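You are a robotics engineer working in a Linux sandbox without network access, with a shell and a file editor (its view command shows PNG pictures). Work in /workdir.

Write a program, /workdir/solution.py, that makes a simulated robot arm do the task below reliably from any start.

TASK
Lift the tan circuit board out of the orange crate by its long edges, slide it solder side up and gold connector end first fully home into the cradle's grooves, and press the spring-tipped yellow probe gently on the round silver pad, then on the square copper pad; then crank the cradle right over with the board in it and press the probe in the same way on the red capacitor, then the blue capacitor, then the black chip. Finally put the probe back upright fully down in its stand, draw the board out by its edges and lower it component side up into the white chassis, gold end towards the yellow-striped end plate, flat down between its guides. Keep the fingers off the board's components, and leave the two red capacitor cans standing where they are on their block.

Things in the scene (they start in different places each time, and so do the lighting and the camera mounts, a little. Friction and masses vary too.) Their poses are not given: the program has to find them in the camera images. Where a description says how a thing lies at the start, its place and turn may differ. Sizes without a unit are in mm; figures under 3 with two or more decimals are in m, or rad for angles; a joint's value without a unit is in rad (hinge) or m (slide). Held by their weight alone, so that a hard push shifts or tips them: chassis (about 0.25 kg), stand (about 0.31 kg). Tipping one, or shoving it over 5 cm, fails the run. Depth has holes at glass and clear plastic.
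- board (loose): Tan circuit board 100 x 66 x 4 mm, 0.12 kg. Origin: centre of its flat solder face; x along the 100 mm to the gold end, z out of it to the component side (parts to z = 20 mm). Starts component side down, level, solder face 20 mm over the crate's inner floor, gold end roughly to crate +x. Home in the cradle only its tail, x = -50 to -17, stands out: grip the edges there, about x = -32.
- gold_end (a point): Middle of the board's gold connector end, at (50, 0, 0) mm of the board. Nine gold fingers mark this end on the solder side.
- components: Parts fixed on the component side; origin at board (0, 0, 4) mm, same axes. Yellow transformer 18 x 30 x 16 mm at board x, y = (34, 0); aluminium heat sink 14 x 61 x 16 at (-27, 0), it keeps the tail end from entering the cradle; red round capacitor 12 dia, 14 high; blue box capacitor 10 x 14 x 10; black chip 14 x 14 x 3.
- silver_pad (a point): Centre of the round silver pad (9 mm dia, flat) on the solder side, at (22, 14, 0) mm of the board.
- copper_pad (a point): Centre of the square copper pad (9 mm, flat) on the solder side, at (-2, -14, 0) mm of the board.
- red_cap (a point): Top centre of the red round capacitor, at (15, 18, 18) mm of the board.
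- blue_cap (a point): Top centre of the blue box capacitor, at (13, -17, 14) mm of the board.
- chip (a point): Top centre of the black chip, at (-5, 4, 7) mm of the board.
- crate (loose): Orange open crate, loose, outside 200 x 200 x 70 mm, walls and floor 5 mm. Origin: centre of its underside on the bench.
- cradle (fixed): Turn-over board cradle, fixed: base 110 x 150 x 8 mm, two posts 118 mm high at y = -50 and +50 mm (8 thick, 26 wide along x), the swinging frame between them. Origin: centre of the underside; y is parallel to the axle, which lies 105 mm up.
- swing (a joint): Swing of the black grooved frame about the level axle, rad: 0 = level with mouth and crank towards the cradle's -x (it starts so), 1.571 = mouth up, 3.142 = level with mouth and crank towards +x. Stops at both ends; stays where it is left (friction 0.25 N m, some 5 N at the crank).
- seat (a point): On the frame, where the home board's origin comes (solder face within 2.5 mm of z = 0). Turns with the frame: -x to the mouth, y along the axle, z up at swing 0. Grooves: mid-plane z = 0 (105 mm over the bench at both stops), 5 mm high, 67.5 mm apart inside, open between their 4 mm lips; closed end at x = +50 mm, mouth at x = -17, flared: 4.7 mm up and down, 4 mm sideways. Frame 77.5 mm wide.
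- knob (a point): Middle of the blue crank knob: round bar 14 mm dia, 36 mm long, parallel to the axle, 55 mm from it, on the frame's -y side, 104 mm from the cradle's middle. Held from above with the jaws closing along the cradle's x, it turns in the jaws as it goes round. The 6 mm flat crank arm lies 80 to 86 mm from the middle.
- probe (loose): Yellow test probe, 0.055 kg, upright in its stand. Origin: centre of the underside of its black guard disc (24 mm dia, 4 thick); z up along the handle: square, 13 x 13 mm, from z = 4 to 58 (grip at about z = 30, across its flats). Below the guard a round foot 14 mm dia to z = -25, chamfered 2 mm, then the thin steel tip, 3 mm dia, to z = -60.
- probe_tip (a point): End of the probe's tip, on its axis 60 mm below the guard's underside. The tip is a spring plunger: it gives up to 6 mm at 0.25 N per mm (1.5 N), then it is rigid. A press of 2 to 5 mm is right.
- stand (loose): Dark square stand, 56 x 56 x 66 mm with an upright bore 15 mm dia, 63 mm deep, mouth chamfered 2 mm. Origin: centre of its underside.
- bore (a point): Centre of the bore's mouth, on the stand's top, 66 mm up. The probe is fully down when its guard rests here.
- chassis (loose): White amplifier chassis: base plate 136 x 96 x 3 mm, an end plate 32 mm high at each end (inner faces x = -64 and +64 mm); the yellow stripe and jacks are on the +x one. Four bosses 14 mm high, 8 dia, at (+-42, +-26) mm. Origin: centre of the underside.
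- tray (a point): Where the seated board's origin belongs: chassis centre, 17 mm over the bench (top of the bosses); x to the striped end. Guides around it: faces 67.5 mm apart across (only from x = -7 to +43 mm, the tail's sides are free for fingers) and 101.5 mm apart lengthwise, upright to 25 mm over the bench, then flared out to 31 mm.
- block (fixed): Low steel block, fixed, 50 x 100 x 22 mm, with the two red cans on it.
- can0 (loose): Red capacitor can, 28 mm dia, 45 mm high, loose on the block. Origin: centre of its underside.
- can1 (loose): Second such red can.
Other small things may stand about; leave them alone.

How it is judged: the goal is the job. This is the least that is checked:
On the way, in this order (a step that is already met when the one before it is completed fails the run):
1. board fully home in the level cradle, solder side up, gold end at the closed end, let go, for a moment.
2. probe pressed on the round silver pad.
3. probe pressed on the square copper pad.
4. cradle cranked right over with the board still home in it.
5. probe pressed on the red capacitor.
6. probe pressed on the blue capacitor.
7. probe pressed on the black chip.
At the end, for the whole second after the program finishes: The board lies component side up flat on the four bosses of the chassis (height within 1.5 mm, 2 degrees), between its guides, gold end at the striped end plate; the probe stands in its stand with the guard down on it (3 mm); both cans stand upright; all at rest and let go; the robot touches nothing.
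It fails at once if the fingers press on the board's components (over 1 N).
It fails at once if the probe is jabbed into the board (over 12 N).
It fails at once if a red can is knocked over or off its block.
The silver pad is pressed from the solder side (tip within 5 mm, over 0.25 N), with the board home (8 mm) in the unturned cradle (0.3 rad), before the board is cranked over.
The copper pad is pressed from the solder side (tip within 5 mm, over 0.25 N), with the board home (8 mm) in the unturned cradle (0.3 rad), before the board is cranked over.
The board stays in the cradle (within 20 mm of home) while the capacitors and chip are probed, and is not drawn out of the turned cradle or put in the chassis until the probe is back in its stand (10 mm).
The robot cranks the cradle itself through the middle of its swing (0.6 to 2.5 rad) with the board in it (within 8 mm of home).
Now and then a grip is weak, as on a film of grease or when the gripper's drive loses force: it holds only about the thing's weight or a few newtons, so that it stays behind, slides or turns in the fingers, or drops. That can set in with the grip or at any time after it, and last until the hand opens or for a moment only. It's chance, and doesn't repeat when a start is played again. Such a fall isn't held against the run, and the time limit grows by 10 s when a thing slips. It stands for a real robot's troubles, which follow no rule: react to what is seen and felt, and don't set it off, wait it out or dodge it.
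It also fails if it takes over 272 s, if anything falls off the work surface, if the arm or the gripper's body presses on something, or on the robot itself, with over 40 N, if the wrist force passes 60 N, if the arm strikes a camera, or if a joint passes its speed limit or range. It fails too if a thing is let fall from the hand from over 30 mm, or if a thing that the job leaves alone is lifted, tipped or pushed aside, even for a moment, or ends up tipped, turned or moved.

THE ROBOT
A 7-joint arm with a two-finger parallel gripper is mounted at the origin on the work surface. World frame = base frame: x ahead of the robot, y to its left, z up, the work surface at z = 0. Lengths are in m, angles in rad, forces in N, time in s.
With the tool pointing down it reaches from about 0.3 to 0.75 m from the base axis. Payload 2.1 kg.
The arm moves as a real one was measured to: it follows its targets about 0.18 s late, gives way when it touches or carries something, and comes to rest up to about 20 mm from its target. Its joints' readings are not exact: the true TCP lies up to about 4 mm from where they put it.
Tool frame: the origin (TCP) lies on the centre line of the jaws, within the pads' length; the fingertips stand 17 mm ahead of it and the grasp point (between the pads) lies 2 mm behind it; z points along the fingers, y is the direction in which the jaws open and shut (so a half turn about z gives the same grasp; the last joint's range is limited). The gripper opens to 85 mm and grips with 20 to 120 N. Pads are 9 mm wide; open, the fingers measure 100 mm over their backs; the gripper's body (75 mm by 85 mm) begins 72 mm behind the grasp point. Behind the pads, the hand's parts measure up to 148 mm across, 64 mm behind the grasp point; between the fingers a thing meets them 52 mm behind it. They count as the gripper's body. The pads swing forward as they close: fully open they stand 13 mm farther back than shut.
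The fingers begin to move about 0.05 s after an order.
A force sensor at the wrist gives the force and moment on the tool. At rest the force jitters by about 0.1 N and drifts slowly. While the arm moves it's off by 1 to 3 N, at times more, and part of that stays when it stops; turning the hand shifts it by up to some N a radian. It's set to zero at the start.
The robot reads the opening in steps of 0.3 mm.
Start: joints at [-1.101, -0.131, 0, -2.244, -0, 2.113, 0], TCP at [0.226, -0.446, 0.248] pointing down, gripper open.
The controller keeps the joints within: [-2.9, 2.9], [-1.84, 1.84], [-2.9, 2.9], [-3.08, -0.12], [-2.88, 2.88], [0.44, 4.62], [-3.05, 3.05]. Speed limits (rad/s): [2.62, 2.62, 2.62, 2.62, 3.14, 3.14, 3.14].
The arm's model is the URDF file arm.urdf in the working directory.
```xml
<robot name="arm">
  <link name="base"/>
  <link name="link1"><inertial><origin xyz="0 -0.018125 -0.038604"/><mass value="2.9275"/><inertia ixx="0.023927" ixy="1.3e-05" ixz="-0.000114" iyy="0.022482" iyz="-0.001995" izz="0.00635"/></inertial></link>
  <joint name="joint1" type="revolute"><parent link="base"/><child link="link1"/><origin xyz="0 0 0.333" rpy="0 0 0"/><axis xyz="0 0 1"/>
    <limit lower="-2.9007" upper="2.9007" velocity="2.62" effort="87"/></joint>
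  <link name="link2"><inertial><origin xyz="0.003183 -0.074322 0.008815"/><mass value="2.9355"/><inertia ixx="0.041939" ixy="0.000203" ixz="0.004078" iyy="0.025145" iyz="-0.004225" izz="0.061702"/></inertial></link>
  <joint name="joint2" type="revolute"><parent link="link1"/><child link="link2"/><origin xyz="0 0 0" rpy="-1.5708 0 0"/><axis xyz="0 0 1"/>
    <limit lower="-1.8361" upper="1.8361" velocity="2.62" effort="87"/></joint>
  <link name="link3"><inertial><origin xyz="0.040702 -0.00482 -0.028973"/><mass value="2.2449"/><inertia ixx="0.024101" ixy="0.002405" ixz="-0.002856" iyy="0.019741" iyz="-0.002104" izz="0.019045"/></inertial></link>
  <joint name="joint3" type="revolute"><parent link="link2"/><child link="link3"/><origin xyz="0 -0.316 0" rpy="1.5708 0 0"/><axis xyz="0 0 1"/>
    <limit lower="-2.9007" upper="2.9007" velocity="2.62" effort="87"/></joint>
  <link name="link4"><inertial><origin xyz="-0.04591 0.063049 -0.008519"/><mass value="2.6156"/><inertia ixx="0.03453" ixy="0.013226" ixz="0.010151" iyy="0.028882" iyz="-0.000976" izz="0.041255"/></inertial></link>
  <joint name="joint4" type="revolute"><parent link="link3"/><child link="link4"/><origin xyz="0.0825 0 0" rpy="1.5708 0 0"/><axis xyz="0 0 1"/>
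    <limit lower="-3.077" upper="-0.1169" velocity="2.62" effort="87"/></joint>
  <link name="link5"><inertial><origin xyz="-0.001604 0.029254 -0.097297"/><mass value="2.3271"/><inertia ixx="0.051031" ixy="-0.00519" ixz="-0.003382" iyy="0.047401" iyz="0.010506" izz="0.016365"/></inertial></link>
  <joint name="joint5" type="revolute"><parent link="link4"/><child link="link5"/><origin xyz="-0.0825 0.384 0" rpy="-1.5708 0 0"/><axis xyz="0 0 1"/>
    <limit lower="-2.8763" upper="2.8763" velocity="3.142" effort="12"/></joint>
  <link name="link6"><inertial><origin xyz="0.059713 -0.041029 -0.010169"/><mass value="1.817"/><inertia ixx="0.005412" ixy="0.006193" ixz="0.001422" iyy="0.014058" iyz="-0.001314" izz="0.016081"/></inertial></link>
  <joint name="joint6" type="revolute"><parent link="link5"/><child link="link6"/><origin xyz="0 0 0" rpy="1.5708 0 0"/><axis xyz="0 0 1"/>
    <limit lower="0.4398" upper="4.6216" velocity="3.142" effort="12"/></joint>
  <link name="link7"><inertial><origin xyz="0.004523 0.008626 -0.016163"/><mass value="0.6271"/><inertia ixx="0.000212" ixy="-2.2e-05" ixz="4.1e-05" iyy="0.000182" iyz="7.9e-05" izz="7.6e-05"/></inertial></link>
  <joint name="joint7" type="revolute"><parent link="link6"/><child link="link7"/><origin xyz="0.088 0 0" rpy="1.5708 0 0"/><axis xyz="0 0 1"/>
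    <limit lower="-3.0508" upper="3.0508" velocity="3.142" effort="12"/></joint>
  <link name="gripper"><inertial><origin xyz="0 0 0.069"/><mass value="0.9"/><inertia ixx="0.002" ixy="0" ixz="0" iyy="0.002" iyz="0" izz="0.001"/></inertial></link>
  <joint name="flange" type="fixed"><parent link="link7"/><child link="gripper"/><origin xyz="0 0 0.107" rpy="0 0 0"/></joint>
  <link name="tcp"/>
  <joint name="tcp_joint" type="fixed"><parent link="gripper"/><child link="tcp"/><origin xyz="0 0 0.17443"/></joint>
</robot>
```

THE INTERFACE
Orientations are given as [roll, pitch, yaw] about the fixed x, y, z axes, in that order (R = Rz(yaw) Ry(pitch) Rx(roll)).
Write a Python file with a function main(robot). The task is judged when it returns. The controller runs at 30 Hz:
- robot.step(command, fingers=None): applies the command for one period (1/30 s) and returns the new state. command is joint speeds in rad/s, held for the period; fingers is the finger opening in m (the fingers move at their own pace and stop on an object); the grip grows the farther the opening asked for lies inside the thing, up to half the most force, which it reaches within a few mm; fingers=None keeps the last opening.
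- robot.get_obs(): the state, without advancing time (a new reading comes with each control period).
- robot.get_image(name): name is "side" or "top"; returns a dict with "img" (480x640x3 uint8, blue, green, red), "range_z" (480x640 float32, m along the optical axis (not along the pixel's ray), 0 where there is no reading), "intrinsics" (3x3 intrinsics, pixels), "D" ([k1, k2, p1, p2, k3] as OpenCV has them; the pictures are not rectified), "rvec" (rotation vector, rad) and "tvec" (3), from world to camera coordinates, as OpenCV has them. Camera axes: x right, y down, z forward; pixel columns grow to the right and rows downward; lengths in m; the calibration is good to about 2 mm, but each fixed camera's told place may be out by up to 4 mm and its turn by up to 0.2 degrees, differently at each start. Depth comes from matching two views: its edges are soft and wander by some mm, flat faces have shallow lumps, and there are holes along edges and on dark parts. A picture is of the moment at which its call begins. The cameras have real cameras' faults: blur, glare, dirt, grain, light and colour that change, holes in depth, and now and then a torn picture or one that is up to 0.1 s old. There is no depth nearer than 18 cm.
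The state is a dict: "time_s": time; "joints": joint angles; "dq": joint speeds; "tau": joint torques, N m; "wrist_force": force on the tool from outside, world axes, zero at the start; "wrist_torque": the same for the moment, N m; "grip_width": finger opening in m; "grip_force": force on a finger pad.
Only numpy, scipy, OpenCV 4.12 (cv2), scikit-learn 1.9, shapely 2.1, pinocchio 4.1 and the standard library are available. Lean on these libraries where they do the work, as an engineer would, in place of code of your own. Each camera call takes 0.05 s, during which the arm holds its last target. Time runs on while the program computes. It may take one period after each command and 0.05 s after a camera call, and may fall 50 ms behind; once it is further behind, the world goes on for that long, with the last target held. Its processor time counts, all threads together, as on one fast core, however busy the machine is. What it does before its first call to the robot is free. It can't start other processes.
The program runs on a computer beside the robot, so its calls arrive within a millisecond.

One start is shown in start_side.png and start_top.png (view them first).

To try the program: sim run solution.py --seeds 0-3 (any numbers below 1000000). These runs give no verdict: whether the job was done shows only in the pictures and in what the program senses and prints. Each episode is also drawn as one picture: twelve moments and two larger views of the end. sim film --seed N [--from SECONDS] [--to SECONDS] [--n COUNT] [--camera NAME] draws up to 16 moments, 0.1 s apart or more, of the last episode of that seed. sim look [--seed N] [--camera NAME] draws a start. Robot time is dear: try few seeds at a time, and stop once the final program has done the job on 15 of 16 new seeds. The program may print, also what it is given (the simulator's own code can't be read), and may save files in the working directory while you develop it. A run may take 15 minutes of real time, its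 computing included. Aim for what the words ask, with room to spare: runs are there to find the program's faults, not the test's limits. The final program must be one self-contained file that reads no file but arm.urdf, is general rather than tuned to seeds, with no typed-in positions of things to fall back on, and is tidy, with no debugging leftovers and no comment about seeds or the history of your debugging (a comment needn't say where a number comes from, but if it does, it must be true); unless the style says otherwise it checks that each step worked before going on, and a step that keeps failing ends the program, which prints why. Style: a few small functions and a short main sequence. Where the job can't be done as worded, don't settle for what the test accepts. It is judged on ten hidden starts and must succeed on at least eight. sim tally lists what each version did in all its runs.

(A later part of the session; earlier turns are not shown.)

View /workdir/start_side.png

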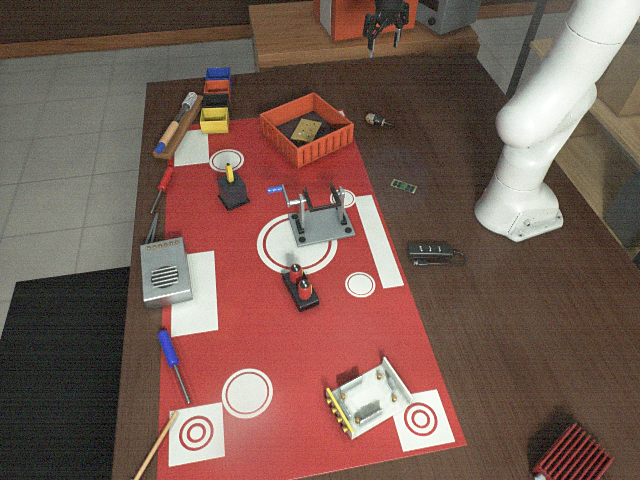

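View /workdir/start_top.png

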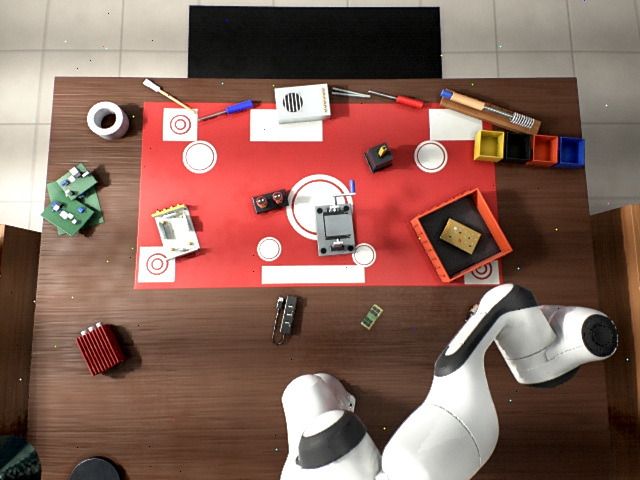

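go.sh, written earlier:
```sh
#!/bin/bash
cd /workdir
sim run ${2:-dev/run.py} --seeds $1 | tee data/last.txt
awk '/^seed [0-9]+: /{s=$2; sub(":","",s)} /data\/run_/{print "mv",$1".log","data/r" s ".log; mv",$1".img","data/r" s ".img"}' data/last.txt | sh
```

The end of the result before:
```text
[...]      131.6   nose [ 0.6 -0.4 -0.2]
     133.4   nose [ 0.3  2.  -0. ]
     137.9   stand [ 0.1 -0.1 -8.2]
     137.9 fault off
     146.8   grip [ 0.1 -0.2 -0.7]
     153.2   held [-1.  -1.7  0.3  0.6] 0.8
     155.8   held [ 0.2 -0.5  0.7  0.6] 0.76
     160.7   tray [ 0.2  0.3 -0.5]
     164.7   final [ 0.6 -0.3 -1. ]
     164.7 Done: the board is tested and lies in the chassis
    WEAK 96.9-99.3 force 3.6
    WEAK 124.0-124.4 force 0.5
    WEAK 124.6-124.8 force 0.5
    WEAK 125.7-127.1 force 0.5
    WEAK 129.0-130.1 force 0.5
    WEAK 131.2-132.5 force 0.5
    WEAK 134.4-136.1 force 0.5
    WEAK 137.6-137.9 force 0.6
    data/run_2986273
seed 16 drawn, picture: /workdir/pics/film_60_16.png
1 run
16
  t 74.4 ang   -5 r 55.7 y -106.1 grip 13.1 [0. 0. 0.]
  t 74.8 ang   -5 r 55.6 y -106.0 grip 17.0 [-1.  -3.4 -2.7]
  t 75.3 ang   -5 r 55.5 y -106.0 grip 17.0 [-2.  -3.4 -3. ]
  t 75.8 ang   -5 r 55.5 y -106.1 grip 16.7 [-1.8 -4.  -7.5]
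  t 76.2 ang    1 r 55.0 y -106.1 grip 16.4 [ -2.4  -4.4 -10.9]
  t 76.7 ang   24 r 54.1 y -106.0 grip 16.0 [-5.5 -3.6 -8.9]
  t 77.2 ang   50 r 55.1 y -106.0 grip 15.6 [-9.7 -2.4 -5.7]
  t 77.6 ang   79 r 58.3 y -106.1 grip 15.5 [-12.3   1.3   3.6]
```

```bash
cd /workdir && cat > /tmp/e.py <<'E'
import sys; sys.path.insert(0,'dev'); from ed import Ed
e=Ed()
e.between('def fit_into_chassis','    else:\n        lift_board(arm, scene.board, scene.tray())','''def draw_out(arm, scene):
    """Draw the board out of the grooves in two pulls, so that a weak grip shows while they still carry it."""
    grip_board(arm, scene.board, scene.tray())
    inside = DRAW + apply(inv(scene.seat()), scene.board[:3, 3])[0]
    for share in (0.25, 0.75):
        if not arm.firm() or arm.feel(-scene.seat()[:3, 0], share * inside, 0.03, 12.0, give=0.002) is not None:
            arm.release(BOARD_OPEN)
            raise Slipped("the board stayed in the grooves")


def fit_into_chassis(arm, scene):
    face_up(arm, scene, solder_side=False)
    if scene.in_grooves():
        draw_out(arm, scene)
''')
e.save()
E
python /tmp/e.py; cat > dev/f4.py <<'E'
import sys; sys.dont_write_bytecode=True; sys.path.insert(0,'/workdir/dev')
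import run; S=run.S
S.probe=lambda *a:None
run.FAULTS+=[('carry_board',2,.3,3,99)]
main=run.main
E
dev/go.sh 17 dev/f4.py 2>&1 | cut -c1-200
```

```text
seed 17: ran (118.09 s, 3.62 s of it while the program computed)
  peaks (forces smoothed over 0.04 s; joint_speed as a share of its limit): {'wrist_N': 13.4, 'joint_speed': 0.64}
  printed:
      14.0 offset [-7.7  9.1 -1.3]
      22.3   grip [ 0.1  0.6 -1.2]
      25.3   held [-0.7 -1.4 -0.1  1.6] 0.96
      27.3   held [-1.3 -1.3 -0.1  0.7] 0.98
      34.0   home [-30.9   0.1  -2.3] True
      35.7   short 1.3
      52.4   knob top 112.33024461780369
      52.4   short 1.7
      58.4   grip [-0.   0.2 -0.8]
      61.5 fault armed carry_board
      64.9   held [-1.9  4.8 -0.3 -3.6] 0.0
      64.9 Again: the board moved in the fingers
      75.1 fault off
      79.9   short 20.8
      79.9   found [ 510. -312.    5.] [  0.  -0. 137.]
      91.3   grip [ 1.1 -0.3 -8.9]
      95.9   held [-1.6  4.8  0.3 -0.3] 0.69
     103.1   held [ 0.8  6.5  0.8 -0.6] 0.83
     108.2   tray [-0.   0.3 -0.7]
     116.4   final [ 1.1 -0.5 -0.6]
     116.4 Done: the board is tested and lies in the chassis
    WEAK 61.9-71.7 force 3.0
    data/run_1960293
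seed 17 drawn, picture: /workdir/pics/film_61_17.png
1 run
```

```bash
cd /workdir && cp solution.py dev/solution_debug.py && cat > /tmp/e.py <<'E'
import sys,re; sys.path.insert(0,'dev'); from ed import Ed
e=Ed()
e.s=''.join(l for l in e.s.splitlines(True) if not re.match(r'\s*print\("(  |offset)',l))
e.rep("arm.feel(direction, 0.028, 0.01, 2.0)","arm.feel(direction, 35 * MM, 0.01, 2.0)")
e.rep('''        self.board = gold_end_first(views, locate([top], [PLATE], lying(spot(grid, BOARD_RELIEF, 180), CRATE_FLOOR, True)))
''','''        board = lying(spot(grid, BOARD_RELIEF, 180), CRATE_FLOOR, solder_side_up=True)
        self.board = gold_end_first(views, locate([top], [PLATE], board))
''')
e.rep('''            if np.linalg.norm(self.force() - rest) > limit and np.linalg.norm(self.force()) > np.linalg.norm(rest):
''','''            force = self.force()
            if np.linalg.norm(force - rest) > limit and force @ force > rest @ rest:
''')
e.rep("False if a force over the limit stopped it.","False if a force that grew over the limit stopped it.")
e.rep('''    """The board's pose in the hand: arm.held itself, unless the side camera sees that it has slid or drooped a little."""''',
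'''    """The board's pose in the hand: arm.held, unless the side camera sees that it has slid or drooped a little."""''')
e.rep('''            scene.swing = stop
            return
''','''            scene.swing = stop
            print("Cranked the cradle over")
            return
''')
e.rep('''    arm.rise()
    scene.check_home()


def load''','''    arm.rise()
    scene.check_home()
    print("Pushed the board home")


def load''')
e.rep('''            if self.firm():
                return
            missed = self.empty()
''','''            if self.firm():
                return
            print("Again: the grip is weak")
            missed = self.empty()
''')
e.rep('''def press(arm, scene, point):
    """Press the tip on a point until its spring has given by PRESS."""
    hand = pose(*(point + PROBE_TIP * UP)) @ inv(arm.held)''','''def press(arm, scene, name):
    """Press the tip on a point of the board until its spring has given by PRESS; True if the force bears that out."""
    hand = pose(*(at(scene.seat(), *TEST_POINTS[name]) + PROBE_TIP * UP)) @ inv(arm.held)''')
e.rep('''    arm.rise()
    return 0.3 < felt < 2.5''','''    print(f"Pressed the {name} with {felt:.1f} N")
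    arm.rise()
    return 0.3 < felt < 2.5''')
e.between('PADS = {','\n\n\n# ---------------------------------------------------------------- vision','''TEST_POINTS = {"silver pad": (22, 14, 0), "copper pad": (-2, -14, 0),
               "red capacitor": (15, 18, 18), "blue capacitor": (13, -17, 14), "chip": (-5, 4, 7)}''')
e.rep('''def probe(arm, scene, points):''','''def probe(arm, scene, *names):''')
e.rep("todo = list(points)","todo = list(names)")
e.rep("press(arm, scene, at(scene.seat(), *points[todo[0]]))","press(arm, scene, todo[0])")
e.rep('''print("Pressed the", todo.pop(0))''','''todo.pop(0)''')
e.rep("probe(arm, scene, PADS)",'probe(arm, scene, "silver pad", "copper pad")')
e.rep("probe(arm, scene, COMPONENTS)",'probe(arm, scene, "red capacitor", "blue capacitor", "chip")')
e.save()
E
python /tmp/e.py; awk 'length>120{print FILENAME": "FNR": "$0}' solution.py; python - <<'E'
import ast,re
s=open('/workdir/solution.py').read(); t=ast.parse(s)
names=set()
for n in ast.walk(t):
    if isinstance(n,(ast.FunctionDef,ast.ClassDef)): names.add(n.name)
    if isinstance(n,ast.Name) and isinstance(n.ctx,ast.Store): names.add(n.id)
    if isinstance(n,ast.Attribute) and isinstance(n.ctx,ast.Store): names.add(n.attr)
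    if isinstance(n,ast.alias): names.add(n.asname or n.name)
print([n for n in names if len(re.findall(r'\b'+n+r'\b',s))<2])
E
grep -n "print(" solution.py
```

```text
['Rotation', 'main']
658:            print("Again: the grip is weak")
757:            print("Cranked the cradle over")
759:        print("Again: the frame is short of its stop")
910:    print("Pushed the board home")
972:            print("Again:", trouble)
1061:    print(f"Pressed the {name} with {felt:.1f} N")
1096:            print("Again:", trouble)
1119:        print("Done: the board is tested and lies in the chassis")
1121:        print("Stopped:", trouble)
```

```bash
cd /workdir && sed -i '/^from scipy.spatial.transform import Rotation/d' solution.py && sim run solution.py --seeds 100-103 | cut -c1-170
```

```text
seed 100: ran (155.12 s, 1.34 s of it while the program computed)
  peaks (forces smoothed over 0.04 s; joint_speed as a share of its limit): {'wrist_N': 14.82, 'joint_speed': 0.64}
  printed:
    Pushed the board home
    Pressed the silver pad with 1.2 N
    Pressed the copper pad with 0.9 N
    Cranked the cradle over
    Pressed the red capacitor with 1.0 N
    Pressed the blue capacitor with 1.2 N
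    Pressed the chip with 1.1 N
    Done: the board is tested and lies in the chassis
seed 101: ran (156.1 s, 1.28 s of it while the program computed)
  peaks (forces smoothed over 0.04 s; joint_speed as a share of its limit): {'wrist_N': 16.06, 'joint_speed': 0.64}
  printed:
    Again: the grip is weak
    Pushed the board home
    Pressed the silver pad with 0.9 N
    Pressed the copper pad with 1.0 N
    Cranked the cradle over
    Pressed the red capacitor with 0.9 N
    Pressed the blue capacitor with 0.6 N
    Pressed the chip with 0.7 N
    Done: the board is tested and lies in the chassis
seed 102: ran (150.25 s, 1.33 s of it while the program computed)
  peaks (forces smoothed over 0.04 s; joint_speed as a share of its limit): {'wrist_N': 15.68, 'joint_speed': 0.64}
  printed:
    Pushed the board home
    Pressed the silver pad with 0.8 N
    Pressed the copper pad with 0.8 N
    Cranked the cradle over
    Pressed the red capacitor with 1.1 N
    Pressed the blue capacitor with 0.9 N
    Pressed the chip with 0.6 N
    Done: the board is tested and lies in the chassis
seed 103: ran (151.74 s, 1.32 s of it while the program computed)
  peaks (forces smoothed over 0.04 s; joint_speed as a share of its limit): {'wrist_N': 15.37, 'joint_speed': 0.64}
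  printed:
    Pushed the board home
    Pressed the silver pad with 0.6 N
    Pressed the copper pad with 1.0 N
    Cranked the cradle over
    Again: the grip is weak
    Pressed the red capacitor with 0.9 N
    Pressed the blue capacitor with 0.7 N
    Pressed the chip with 0.8 N
    Done: the board is tested and lies in the chassis
seed 100 drawn, picture: /workdir/pics/film_65_100.png
seed 101 drawn, picture: /workdir/pics/film_65_101.png
seed 102 drawn, picture: /workdir/pics/film_65_102.png
seed 103 drawn, picture: /workdir/pics/film_65_103.png
4 run
```

View /workdir/pics/film_65_100.png

```bash
cd /workdir && sim run solution.py --seeds 104-107 | cut -c1-170; sim tally | tail -3
```

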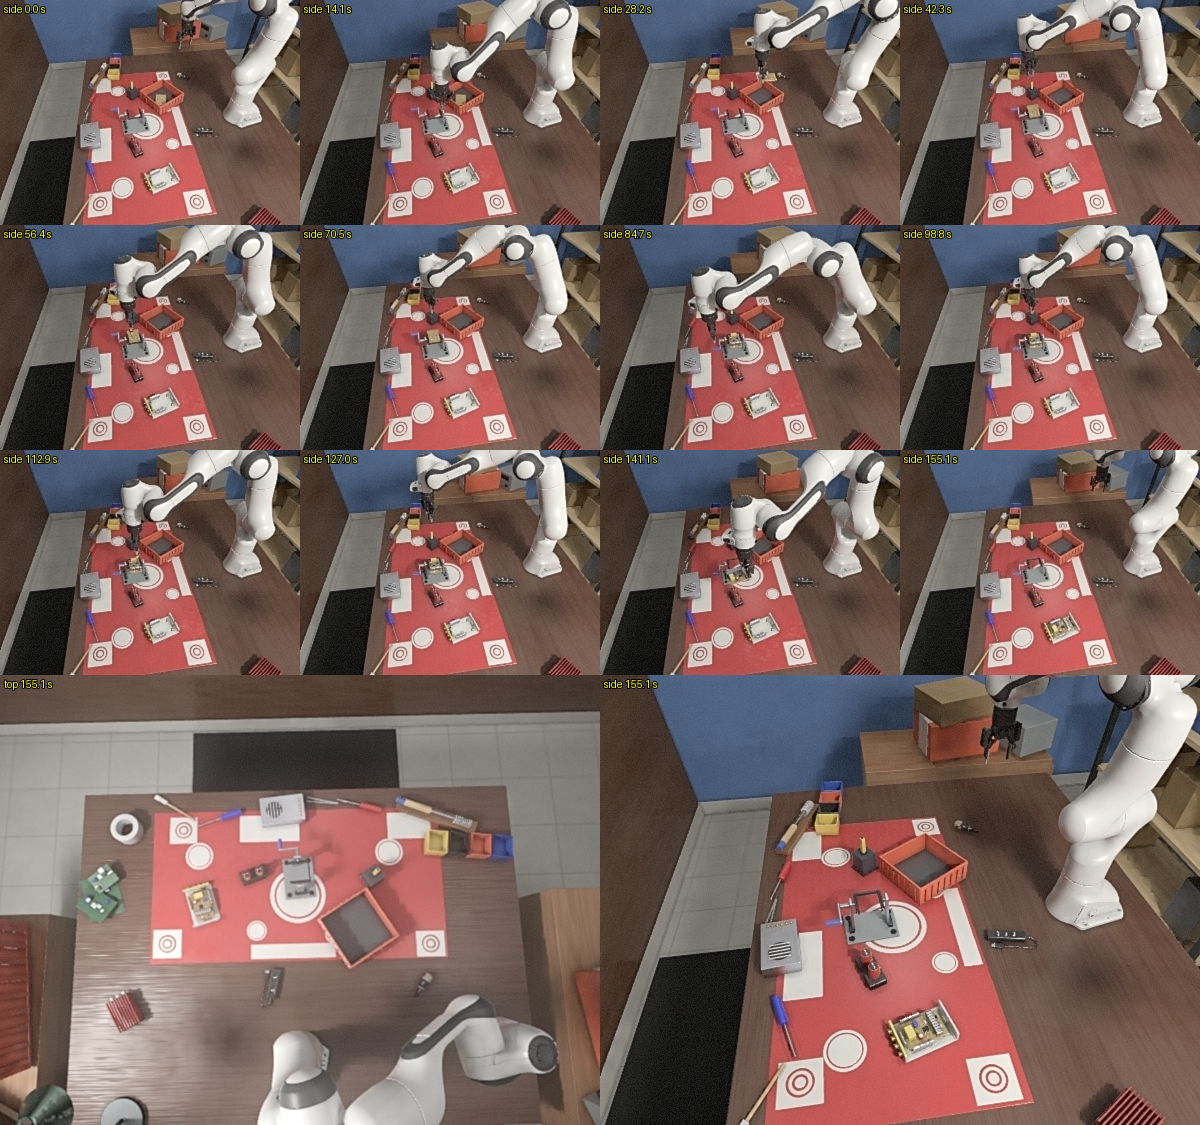

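```text
seed 104: ran (175.06 s, 1.38 s of it while the program computed)
  peaks (forces smoothed over 0.04 s; joint_speed as a share of its limit): {'wrist_N': 15.81, 'joint_speed': 0.64}
  printed:
    Pushed the board home
    Again: the probe moved in the fingers
    Pressed the silver pad with 0.6 N
    Pressed the copper pad with 1.0 N
    Cranked the cradle over
    Again: the grip is weak
    Pressed the red capacitor with 0.4 N
    Pressed the blue capacitor with 0.9 N
    Pressed the chip with 1.1 N
    Done: the board is tested and lies in the chassis
seed 105: ran (183.06 s, 4.21 s of it while the program computed)
  peaks (forces smoothed over 0.04 s; joint_speed as a share of its limit): {'wrist_N': 15.91, 'joint_speed': 0.59}
  printed:
    Pushed the board home
    Again: the grip is weak
    Pressed the silver pad with 0.7 N
    Pressed the copper pad with 1.2 N
    Cranked the cradle over
    Pressed the red capacitor with 0.4 N
    Pressed the blue capacitor with 1.0 N
    Pressed the chip with 0.6 N
    Again: the board is not flat between the guides
    Done: the board is tested and lies in the chassis
seed 106: ran (147.92 s, 1.27 s of it while the program computed)
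  peaks (forces smoothed over 0.04 s; joint_speed as a share of its limit): {'wrist_N': 15.95, 'joint_speed': 0.53}
  printed:
    Again: the grip is weak
    Pushed the board home
    Pressed the silver pad with 0.7 N
    Pressed the copper pad with 0.8 N
    Cranked the cradle over
    Pressed the red capacitor with 0.7 N
    Pressed the blue capacitor with 0.7 N
    Pressed the chip with 0.8 N
    Done: the board is tested and lies in the chassis
seed 107: ran (151.07 s, 1.32 s of it while the program computed)
  peaks (forces smoothed over 0.04 s; joint_speed as a share of its limit): {'wrist_N': 16.35, 'joint_speed': 0.64}
  printed:
    Pushed the board home
    Pressed the silver pad with 0.5 N
    Pressed the copper pad with 0.7 N
    Cranked the cradle over
    Pressed the red capacitor with 0.7 N
    Pressed the blue capacitor with 0.8 N
    Pressed the chip with 1.1 N
    Done: the board is tested and lies in the chassis
seed 104 drawn, picture: /workdir/pics/film_69_104.png
seed 105 drawn, picture: /workdir/pics/film_69_105.png
seed 106 drawn, picture: /workdir/pics/film_69_106.png
seed 107 drawn, picture: /workdir/pics/film_69_107.png
4 run
version 11, dev/f3.py: 1 runs, on seeds 16; peak wrist force 13 N, highest fall 0 mm, largest shift of a thing to be left alone 0 mm
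version 12, dev/f4.py: 1 runs, on seeds 17; peak wrist force 13 N, highest fall 2 mm, largest shift of a thing to be left alone 0 mm
version 13, solution.py as it stands: 8 runs, on seeds 100-107; peak wrist force 16 N, highest fall 0 mm, largest shift of a thing to be left alone 0 mm
```

```bash
cd /workdir && sim film --seed 105 --from 142 --to 183 --n 16 --camera side; sim film --seed 104 --from 48 --to 66 --n 12 --camera side; sim film --help | head -20
```

```text
picture: /workdir/pics/part_3_105.png
picture: /workdir/pics/part_4_104.png
usage: sim film [-h] [--seed SEED] [--from START] [--to STOP] [--n N]
                [--camera CAMERA]

options:
  -h, --help       show this help message and exit
  --seed SEED
  --from START
  --to STOP
  --n N
  --camera CAMERA
```

View /workdir/pics/part_3_105.png

View /workdir/pics/part_4_104.png

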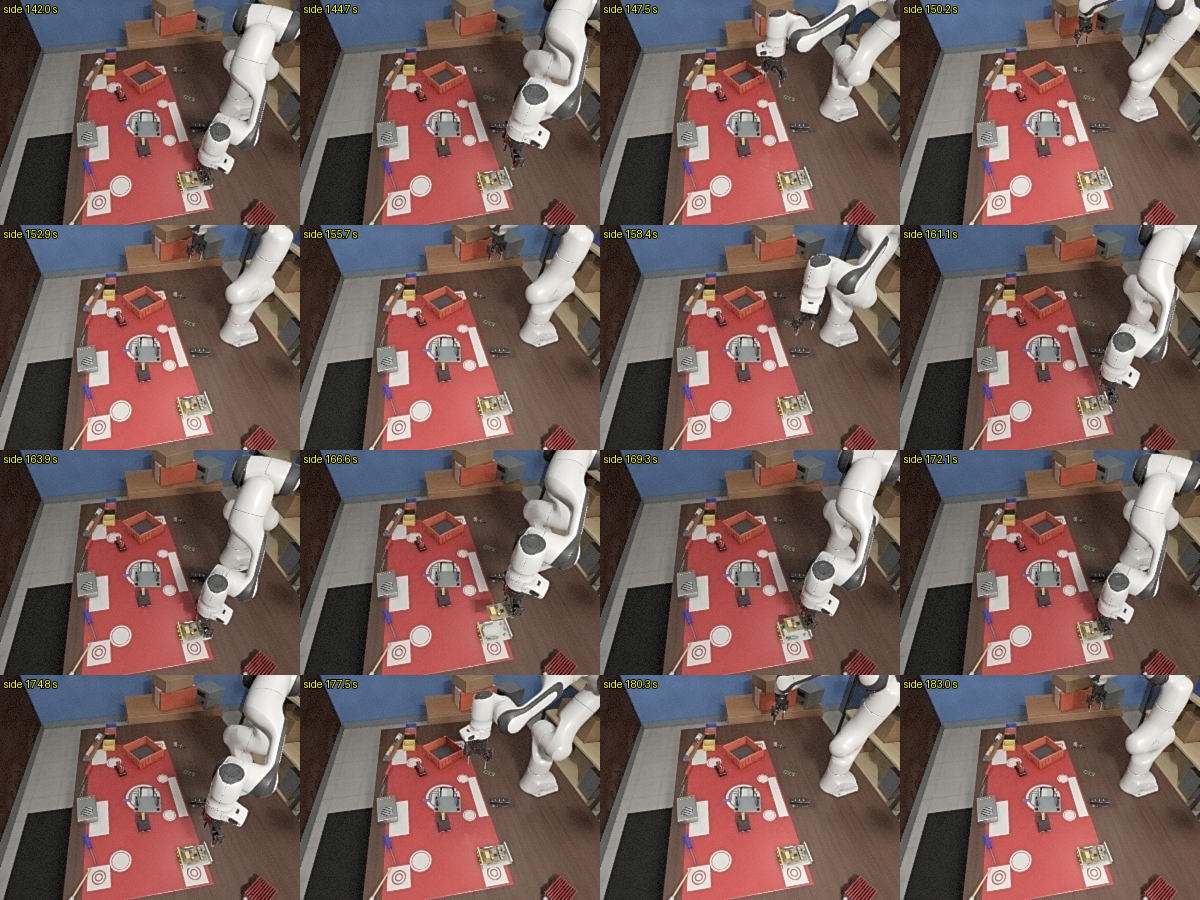

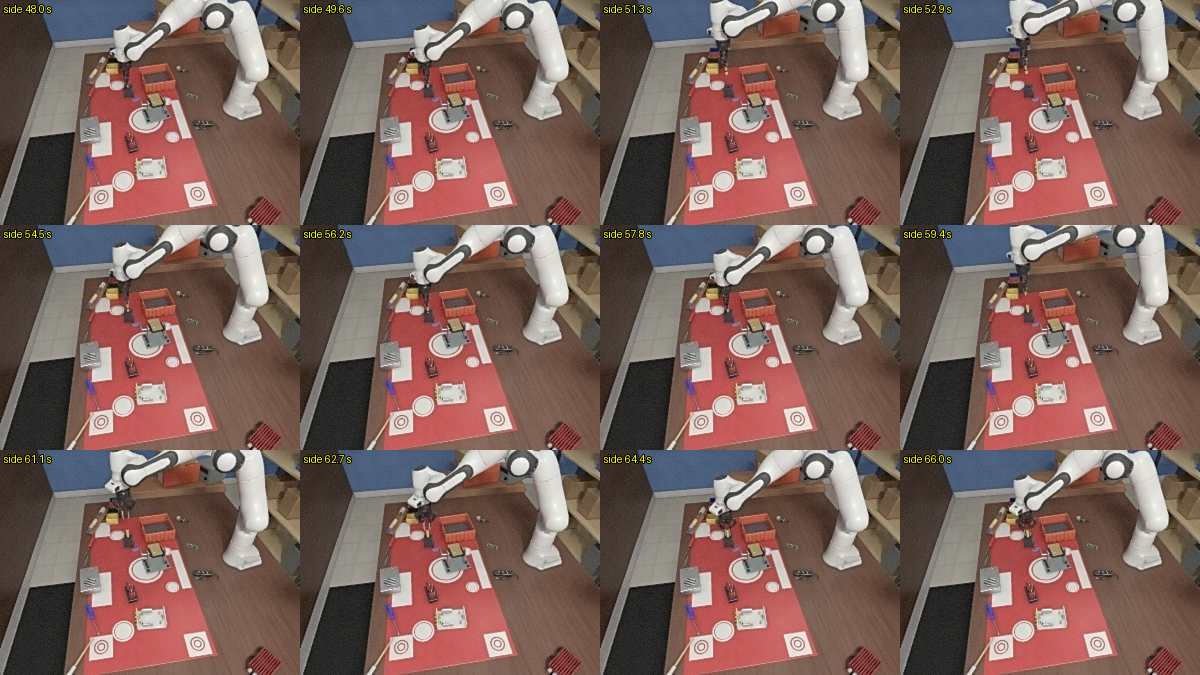

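```bash
cd /workdir && cat > dev/f5.py <<'E'
import sys; sys.dont_write_bytecode=True; sys.path.insert(0,'/workdir/dev')
import run; S=run.S
run.FAULTS+=[('press',1,0,None,0)]
main=run.main
E
cat > dev/f6.py <<'E'
import sys; sys.dont_write_bytecode=True; sys.path.insert(0,'/workdir/dev')
import run; S=run.S
S.probe=lambda *a:None
main=run.main
E
dev/go.sh 104 dev/f5.py | cut -c1-150; dev/go.sh 105 dev/f6.py | cut -c1-150; sed -i 's/for seed in range(6,16):/for seed in map(int,sys.argv[1:]):/; s/np.arange(-1.5, 42/np.arange(0, 42/' dev/t2.py; OMP_NUM_THREADS=1 python dev/t2.py 104; cat dev/fin2.py
```

```text
seed 104: ran (54.65 s, 1.3 s of it while the program computed)
  peaks (forces smoothed over 0.04 s; joint_speed as a share of its limit): {'wrist_N': 8.28, 'joint_speed': 0.64}
  printed:
      37.6 Pushed the board home
      49.4 Again: the grip is weak
    data/run_387247
seed 104 drawn, picture: /workdir/pics/film_70_104.png
1 run
seed 105: ran (113.75 s, 4.13 s of it while the program computed)
  peaks (forces smoothed over 0.04 s; joint_speed as a share of its limit): {'wrist_N': 16.09, 'joint_speed': 0.58}
  printed:
      37.2 Pushed the board home
      53.8 Cranked the cradle over
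      81.8 Again: the board is not flat between the guides
     112.0 Done: the board is tested and lies in the chassis
    data/run_2221499
seed 105 drawn, picture: /workdir/pics/film_71_105.png
1 run
104 53 near 9.85 far 7.48 [1.4 0.3 0.4] 9.79 [1.4 0.6 0.2] 9.76
import sys; sys.path.insert(0,'dev'); from ov import *
for seed in map(int,sys.argv[1:]):
    V,sc=looks(seed); W=[v for v in V if v.l['by']=='look_twice' and v.l['t']>130][:2]
    if not W: continue
    sc.look_twice=lambda:W; print(seed,sc.board_in_tray()); sc.find_board(); print('   vs tray',apply(inv(sc.tray()),sc.board[:3,3])/MM)
    for v in V:
        if v.l['by']=='see_held_board' and 110<v.l['t']<140:
            H=v.l['hand']; print('   share',[round(tan_share(v,H@pose(yaw=f)@pose(z=4*MM)@pose(roll=np.pi)@pose(33*MM,0,-2*MM),range(-10,46,5),4),2) for f in (0,np.pi)])
```

```bash
cd /workdir && cat > dev/t3.py <<'E'
import sys; sys.path.insert(0,'dev'); from ov import *
ims=[]
for seed in map(int,sys.argv[1:]):
    V,sc=looks(seed); W=[v for v in V if v.l['by']=='look_twice' and v.l['t']>(70 if seed==105 else 110 if seed==17 else 135)]
    for i in range(0,len(W),2):
        views=W[i:i+2]
        near = locate(views, COMPONENT_SIDE, sc.tray())
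        shift = fit(lambda x: [(view, COMPONENT_SIDE, moved(near, x)) for view in views], np.zeros(3), np.full(3, 0.01))
        s2 = fit(lambda x: [(view, COMPONENT_SIDE, moved(sc.tray(), x)) for view in views], np.zeros(3), np.full(3, 0.01))
        ch=locate(views,CHASSIS[1:3],sc.chassis)
        s3=fit(lambda x: [(view, CHASSIS[:3], moved(sc.chassis, x)) for view in views], np.zeros(3), np.full(3, 0.01))
        print(seed,round(views[0].l['t']),apply(inv(sc.tray()),near[:3,3])*1e3,shift*1e3,s2*1e3,s3*1e3,[round(tan_share(v,near,range(-10,46,5),4),2) for v in views])
        if seed==105: ims.append(np.vstack([draw(v,[(COMPONENT_SIDE,sc.tray()),(CHASSIS[:3],sc.chassis)],sc.tray()[:3,3],k,r)[:600,:600] for v,k,r in zip(views,(10,5),(30,60))]))
cv2.imwrite('pics/t.png',np.hstack(ims))
E
OMP_NUM_THREADS=1 python dev/t3.py 105 6 7 8 9 12 13 14 15 16 17
```

View /workdir/pics/t.png

```text
105 82 [ 1.8 -0.9  0. ] [1.1 1.8 4.7] [3.  1.1 4.8] [0.1 0.  0.7] [np.float64(0.91), np.float64(0.82)]
105 83 [ 1.8 -0.9  0. ] [1.2 1.9 4.8] [3.  1.1 4.9] [0.1 0.  0.8] [np.float64(0.91), np.float64(0.81)]
105 112 [ 1.2 -0.5  0. ] [0.3 0.5 1.6] [1.5 0.2 1.6] [ 0.3 -0.3  0.7] [np.float64(0.91), np.float64(0.82)]
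6 141 [ 0.6 -0.4  0. ] [ 0.  -0.2 -0.7] [ 0.6 -0.6 -0.7] [-0.   0.1  1. ] [np.float64(0.85), np.float64(0.79)]
7 147 [ 0.7 -0.8  0. ] [ 0.1 -0.2 -0.4] [ 1.  -1.  -0.5] [0.1 0.8 1.3] [np.float64(0.86), np.float64(0.83)]
8 141 [ 1.  -0.7  0. ] [0.1 0.2 0.7] [ 0.9 -0.7  0.7] [ 0.2  0.2 -0.1] [np.float64(0.89), np.float64(0.82)]
8 142 [ 0.9 -0.7  0. ] [0.1 0.2 0.8] [ 1.  -0.6  0.7] [0.2 0.2 0. ] [np.float64(0.89), np.float64(0.82)]
8 173 [1.5 0.3 0. ] [-0.  -0.1 -0.1] [ 1.5  0.1 -0.2] [ 0.6  0.5 -0. ] [np.float64(0.88), np.float64(0.82)]
8 192 [ -2.3 -12.1   0. ] [-0.  -1.4 -1.6] [-0.7  1.6  0.8] [-0.3 -0.6 -0. ] [np.float64(0.0), np.float64(0.0)]
9 144 [0.3 0.2 0. ] [ 0.  -0.2 -0.4] [ 0.2  0.1 -0.4] [-0.1  1.6  1.4] [np.float64(0.85), np.float64(0.75)]
12 141 [ 0.8 -0.4  0. ] [ 0.1 -0.7 -1.8] [ 0.9 -1.2 -1.8] [0.7 0.2 1.6] [np.float64(0.85), np.float64(0.79)]
13 146 [ 0.2 -1.3  0. ] [-0.1 -0.9 -2.1] [-0.3 -2.1 -2. ] [0.3 0.1 0.7] [np.float64(0.85), np.float64(0.81)]
14 143 [ 0.1 -1.5  0. ] [-0.  -0.1 -0.2] [ 0.3 -1.5 -0.2] [0.6 0.5 1.6] [np.float64(0.87), np.float64(0.77)]
15 179 [ 0.3 -0.3  0. ] [0.  0.1 0.4] [ 0.3 -0.2  0.4] [0.  0.3 0.7] [np.float64(0.88), np.float64(0.82)]
16 165 [0.8 0.3 0. ] [ 0.  -0.5 -1. ] [ 0.7 -0.1 -1. ] [0.3 0.3 0.9] [np.float64(0.87), np.float64(0.79)]
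17 116 [ 1.2 -0.3  0. ] [-0.1 -0.2 -0.7] [ 1.  -0.2 -0.7] [ 0.4  0.3 -0. ] [np.float64(0.87), np.float64(0.83)]
```

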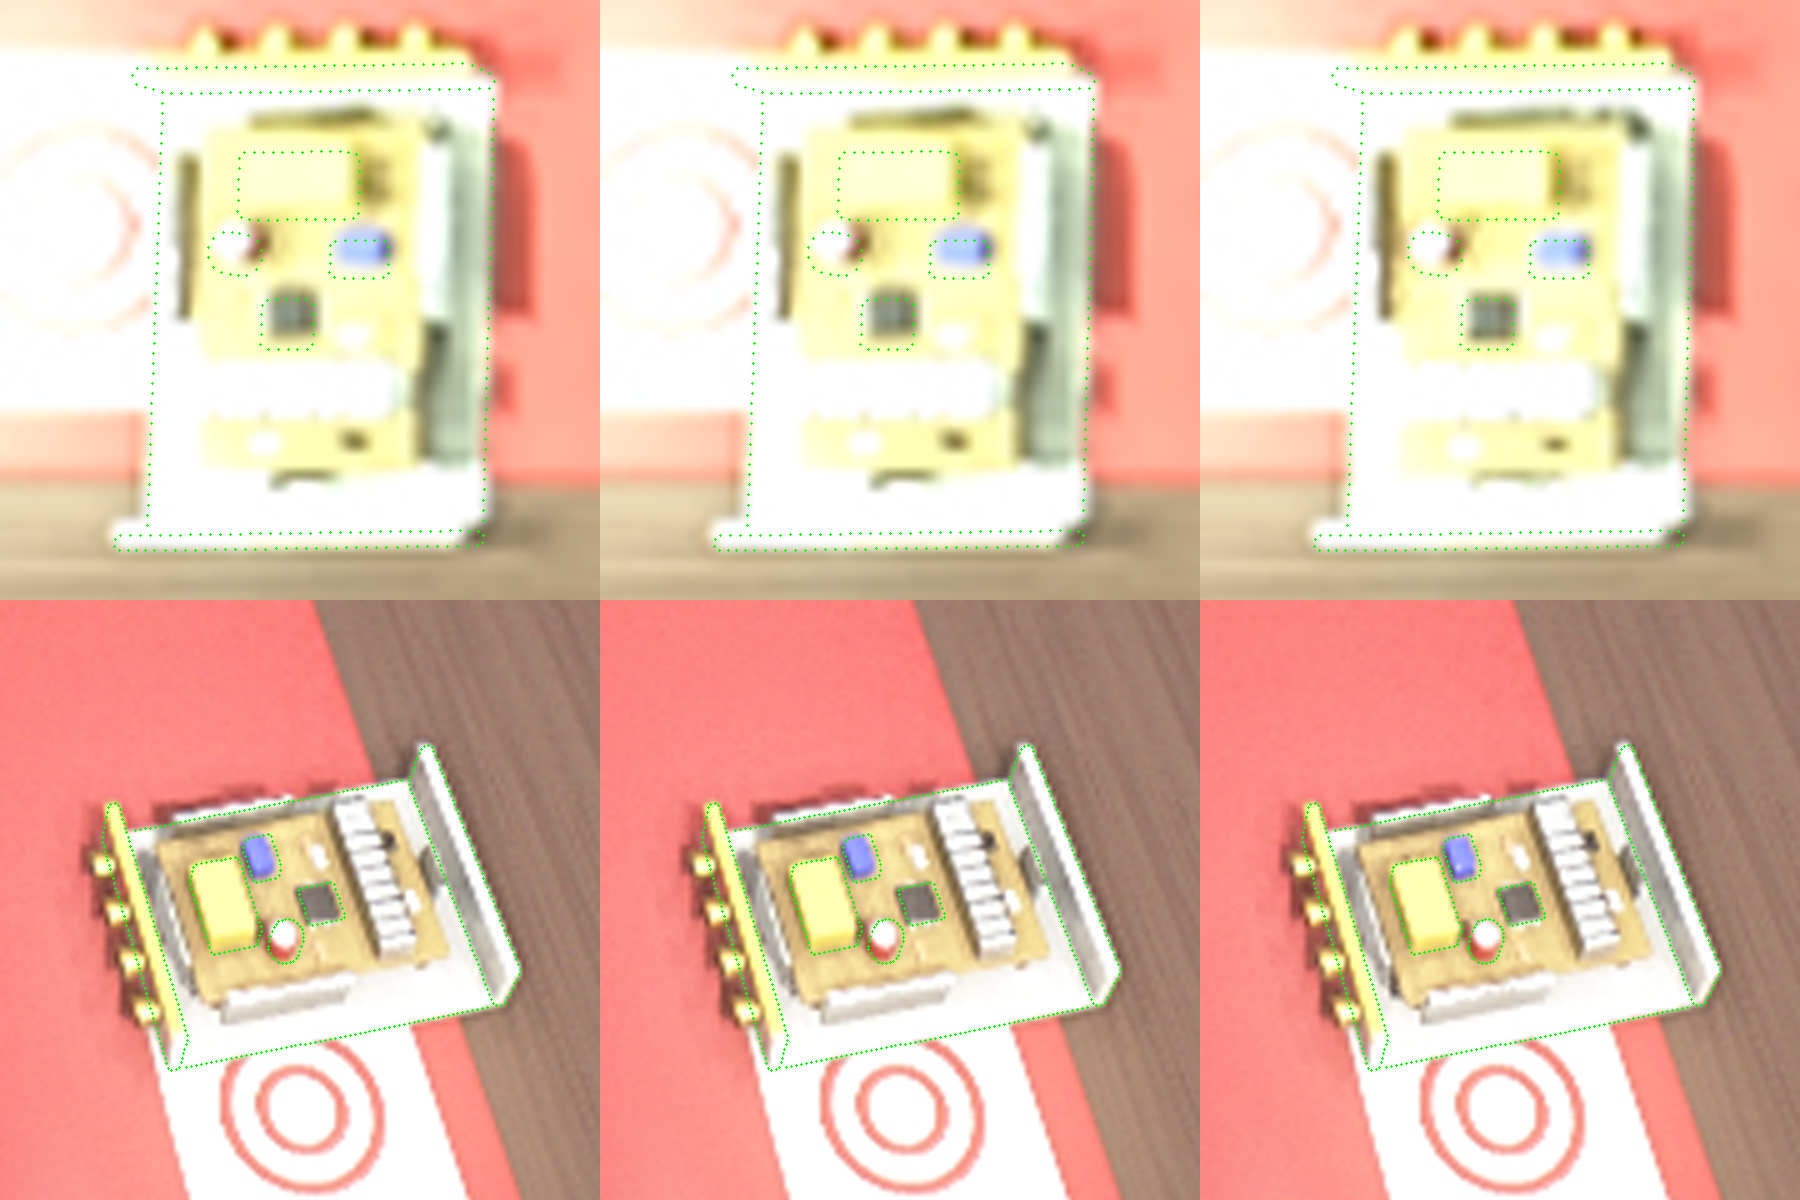

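```bash
cd /workdir && cat > dev/t4.py <<'E'
import sys; sys.path.insert(0,'dev'); from ov import *
V,sc=looks(105); W=[v for v in V if v.l['by']=='look_twice' and v.l['name']=='side']
cv2.imwrite('pics/t.png',np.hstack([draw(v,[],sc.tray()[:3,3],9,48) for v in (W[0],W[2])]))
L,_=pickle.load(open('data/r105.log','rb')); T=sc.tray()
m=(L[:,3]<.046)&(L[:,0]>60); K=L[m]
for r in K[::5]: print('%.1f'%r[0],apply(inv(T),r[1:4])*1e3,r[9:12]@T[:3,:3],r[12:15]@T[:3,:3]*10,'%.1f %.0f'%(r[15]*1e3,r[16]))
E
OMP_NUM_THREADS=1 python dev/t4.py
```

View /workdir/pics/t.png

```text
70.3 [-30.6   0.6  28.7] [ 2.1 -4.9 -1.3] [0.5 0.9 1.5] 61.8 65
70.5 [-30.9   0.1  27.5] [ 2.2 -5.2 -1.5] [0.2 1.3 1.6] 61.8 65
70.7 [-30.7   0.3  27.7] [ 2.1 -4.9 -1.3] [0.6 0.9 1.7] 61.8 65
70.8 [-30.6   0.2  27.7] [ 2.  -5.2 -1.6] [0.4 1.  1.5] 61.8 65
71.0 [-30.6   0.2  27.7] [ 2.2 -5.1 -1.5] [0.4 1.  1.6] 61.8 65
71.2 [-30.6   0.2  27.7] [ 2.2 -5.2 -1.2] [0.3 1.  1.5] 61.8 65
71.3 [-30.4   0.5  26.8] [ 1.7 -4.7 -1. ] [0.3 0.9 1.7] 61.8 65
71.5 [-30.3   0.4  25.3] [ 2.1 -5.2 -1.3] [0.3 1.  1.6] 61.8 65
71.7 [-30.4   0.3  23.4] [ 1.8 -5.1 -1.7] [0.5 0.8 1.5] 61.8 65
71.8 [-30.4   0.3  21.5] [ 2.  -4.7 -1.6] [0.2 0.8 1.6] 61.8 65
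72.0 [-30.4   0.3  19.8] [ 1.8 -4.7 -1.4] [0.2 0.8 1.3] 61.8 65
72.2 [-30.4   0.2  18.2] [ 2.  -4.7 -1.2] [0.5 1.4 1.3] 61.8 65
72.3 [-30.4   0.2  16.7] [ 1.6 -4.8 -0.9] [0.5 2.1 1.6] 61.8 65
72.5 [-30.2   0.4  15.5] [ 0.8 -5.2 -0.9] [1.  2.2 1.8] 61.8 65
72.7 [-30.2   0.5  14.2] [ 1.2 -4.8 -0.6] [1.5 2.1 1.9] 61.8 65
72.8 [-30.3   0.3  12. ] [ 1.9 -5.  -1.9] [1.4 1.  2. ] 61.8 65
73.0 [-30.4   0.3   9.2] [ 2.2 -5.2 -1.5] [1.  1.  1.8] 61.8 65
73.2 [-30.4   0.3   7.2] [ 2.1 -5.3 -1.2] [1.2 0.9 2. ] 61.8 65
73.3 [-30.4   0.4   6.9] [ 2.  -5.5 -0.2] [-0.4  1.3  1.6] 61.8 65
73.5 [-30.3   0.3   6.8] [ 1.7 -6.   0.9] [-1.2  1.8  1.6] 61.8 65
73.7 [-30.2   0.4   6.8] [ 1.2 -6.4  3.1] [-2.8  3.4  1.4] 61.8 66
73.8 [-30.3   0.4   6.7] [ 2.4 -5.9 -1.9] [0.2 0.8 1.7] 64.2 21
74.0 [-29.7   1.1   7.2] [ 1.8 -5.7  0.2] [0.6 0.3 1.7] 71.5 0
74.2 [-29.7   1.2   7.3] [ 2.  -5.5 -0.1] [0.5 0.4 1.9] 78.0 0
74.3 [-29.6   1.2   7.3] [ 1.7 -5.4 -0.2] [0.4 0.5 1.7] 78.0 0
74.5 [-29.3   1.5  11.5] [ 2.2 -5.6 -1. ] [0.3 0.3 1.5] 78.0 0
93.4 [-31.3  -0.9  28.6] [ 1.7 -4.9 -1. ] [0.3 0.1 1.4] 78.0 0
93.6 [-31.4  -1.   24.1] [ 1.7 -5.4 -0.6] [0.4 0.1 1.8] 78.0 0
93.7 [-31.4  -1.   20.2] [ 2.4 -5.3 -0.2] [0.3 0.4 1.5] 78.0 0
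93.9 [-31.3  -0.9  16.3] [ 2.4 -5.4 -0.2] [0.4 0.3 1.9] 78.0 0
94.1 [-31.3  -0.9  12.1] [ 1.8 -5.4 -0.8] [0.4 0.1 1.7] 78.0 0
94.2 [-31.3  -0.9   7.8] [ 1.9 -5.1  0.1] [0.5 0.4 1.5] 78.0 0
94.4 [-31.3  -0.9   4.4] [ 1.6 -5.5 -1.3] [-0.2  0.5  1.6] 78.0 0
94.6 [-31.2  -0.7   4.8] [ 1.8 -5.  -0.1] [0.3 0.3 1.7] 77.5 0
94.7 [-31.1  -0.6   5. ] [ 1.8 -5.3 -0.2] [0.4 0.3 1.7] 73.4 0
94.9 [-31.1  -0.6   5. ] [ 2.  -4.9 -0.1] [0.3 0.3 1.7] 69.1 0
95.1 [-31.2  -0.4   5.2] [ 1.1 -6.2  4.4] [-2.5  2.7  1.5] 65.0 11
95.2 [-31.1  -0.2   6.3] [ 1.8 -4.9  1.2] [0.2 0.7 1.5] 62.1 65
95.4 [-31.1  -0.2   6.3] [ 1.5 -5.2  1.4] [-0.3  1.2  1.7] 62.1 65
95.6 [-31.1  -0.2   6.3] [ 1.8 -5.3  1.4] [-0.2  1.3  1.6] 62.1 65
95.7 [-31.1  -0.2   7.4] [ 2.2 -5.  -2.3] [0.4 0.1 1.6] 61.8 65
95.9 [-31.3  -0.3  12.8] [ 2.2 -4.7 -2.3] [1.2 0.4 1.8] 61.8 65
96.1 [-31.2  -0.2  17.3] [ 2.2 -5.5 -1.5] [0.4 0.5 1.8] 61.8 65
96.2 [-31.3  -0.4  17.6] [ 2.2 -5.3 -2.4] [0.3 0.5 1.7] 61.8 65
96.4 [-31.4  -0.4  26.1] [ 2.8 -5.7 -3.2] [0.3 0.6 1.6] 61.8 65
100.8 [-33.4  -0.2  27.7] [ 2.1 -5.  -1.4] [0.4 0.7 1.5] 61.8 65
101.0 [-33.3  -0.1  27.8] [ 2.3 -5.1 -1.6] [0.3 0.7 1.5] 61.8 65
101.2 [-33.3   0.   27.8] [ 2.2 -5.  -1.6] [0.2 0.6 1.5] 61.8 65
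101.3 [-33.3  -0.1  27.7] [ 2.1 -5.  -1.2] [0.  0.8 1.3] 61.8 65
101.5 [-33.    0.3  26.5] [ 2.  -4.9 -1.6] [0.4 0.5 1.5] 61.8 65
101.7 [-32.9   0.2  24.8] [ 2.1 -4.8 -1.7] [0.4 0.7 1.5] 61.8 65
101.8 [-33.1   0.1  23. ] [ 2.2 -5.  -1.9] [0.3 0.6 1.5] 61.8 65
102.0 [-33.1   0.   21.3] [ 2.1 -5.6 -1.7] [0.4 0.5 1.7] 61.8 65
102.2 [-33.    0.1  19.6] [ 2.2 -5.5 -1.4] [0.5 0.6 1.7] 61.8 65
102.3 [-33.1   0.   18. ] [ 1.9 -5.2 -1.4] [0.6 0.7 1.5] 61.8 65
102.5 [-33.   -0.   16.3] [ 1.6 -5.2 -1.7] [0.4 0.6 1.5] 61.8 65
102.7 [-32.8   0.2  14.7] [ 1.8 -5.3 -1. ] [ 0.6 -0.3  1.9] 61.8 65
102.8 [-32.4   0.1  13.4] [ 1.6 -5.6 -1.4] [0.6 0.  1.9] 61.8 65
103.0 [-32.5  -0.   11.5] [ 2.1 -5.5 -2.3] [ 0.3 -0.5  1.8] 61.8 65
103.2 [-32.4   0.    9.6] [ 2.2 -5.3 -1.8] [0.7 0.3 1.7] 61.8 65
103.3 [-32.5  -0.    7.8] [ 2.  -5.4 -1. ] [0.5 0.3 1.6] 61.8 65
103.5 [-32.4  -0.    6.6] [ 1.7 -5.4 -0.7] [0.6 0.6 1.8] 61.8 65
103.7 [-32.2   0.3   6.3] [ 1.5 -5.5  0.9] [-0.6  1.1  1.5] 61.8 66
103.8 [-32.1   0.4   6.3] [ 1.1 -6.   2.2] [-1.7  1.7  1.6] 61.8 66
104.0 [-32.    0.5   6.2] [ 1.8 -5.1 -1.4] [-0.1  0.3  1.6] 64.2 21
104.2 [-31.3   1.3   6.9] [ 2.  -4.7 -0.8] [ 0.2 -0.1  1.5] 71.5 0
104.3 [-31.1   1.6   7.2] [ 1.7 -4.8 -0.5] [0.4 0.1 1.5] 78.0 0
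104.5 [-31.1   1.6   7.1] [ 1.8 -4.8 -0.7] [0.  0.1 1.6] 78.0 0
104.7 [-31.4   1.3  10.9] [ 1.7 -5.3 -2.1] [ 0.1 -0.   1.6] 78.0 0
```

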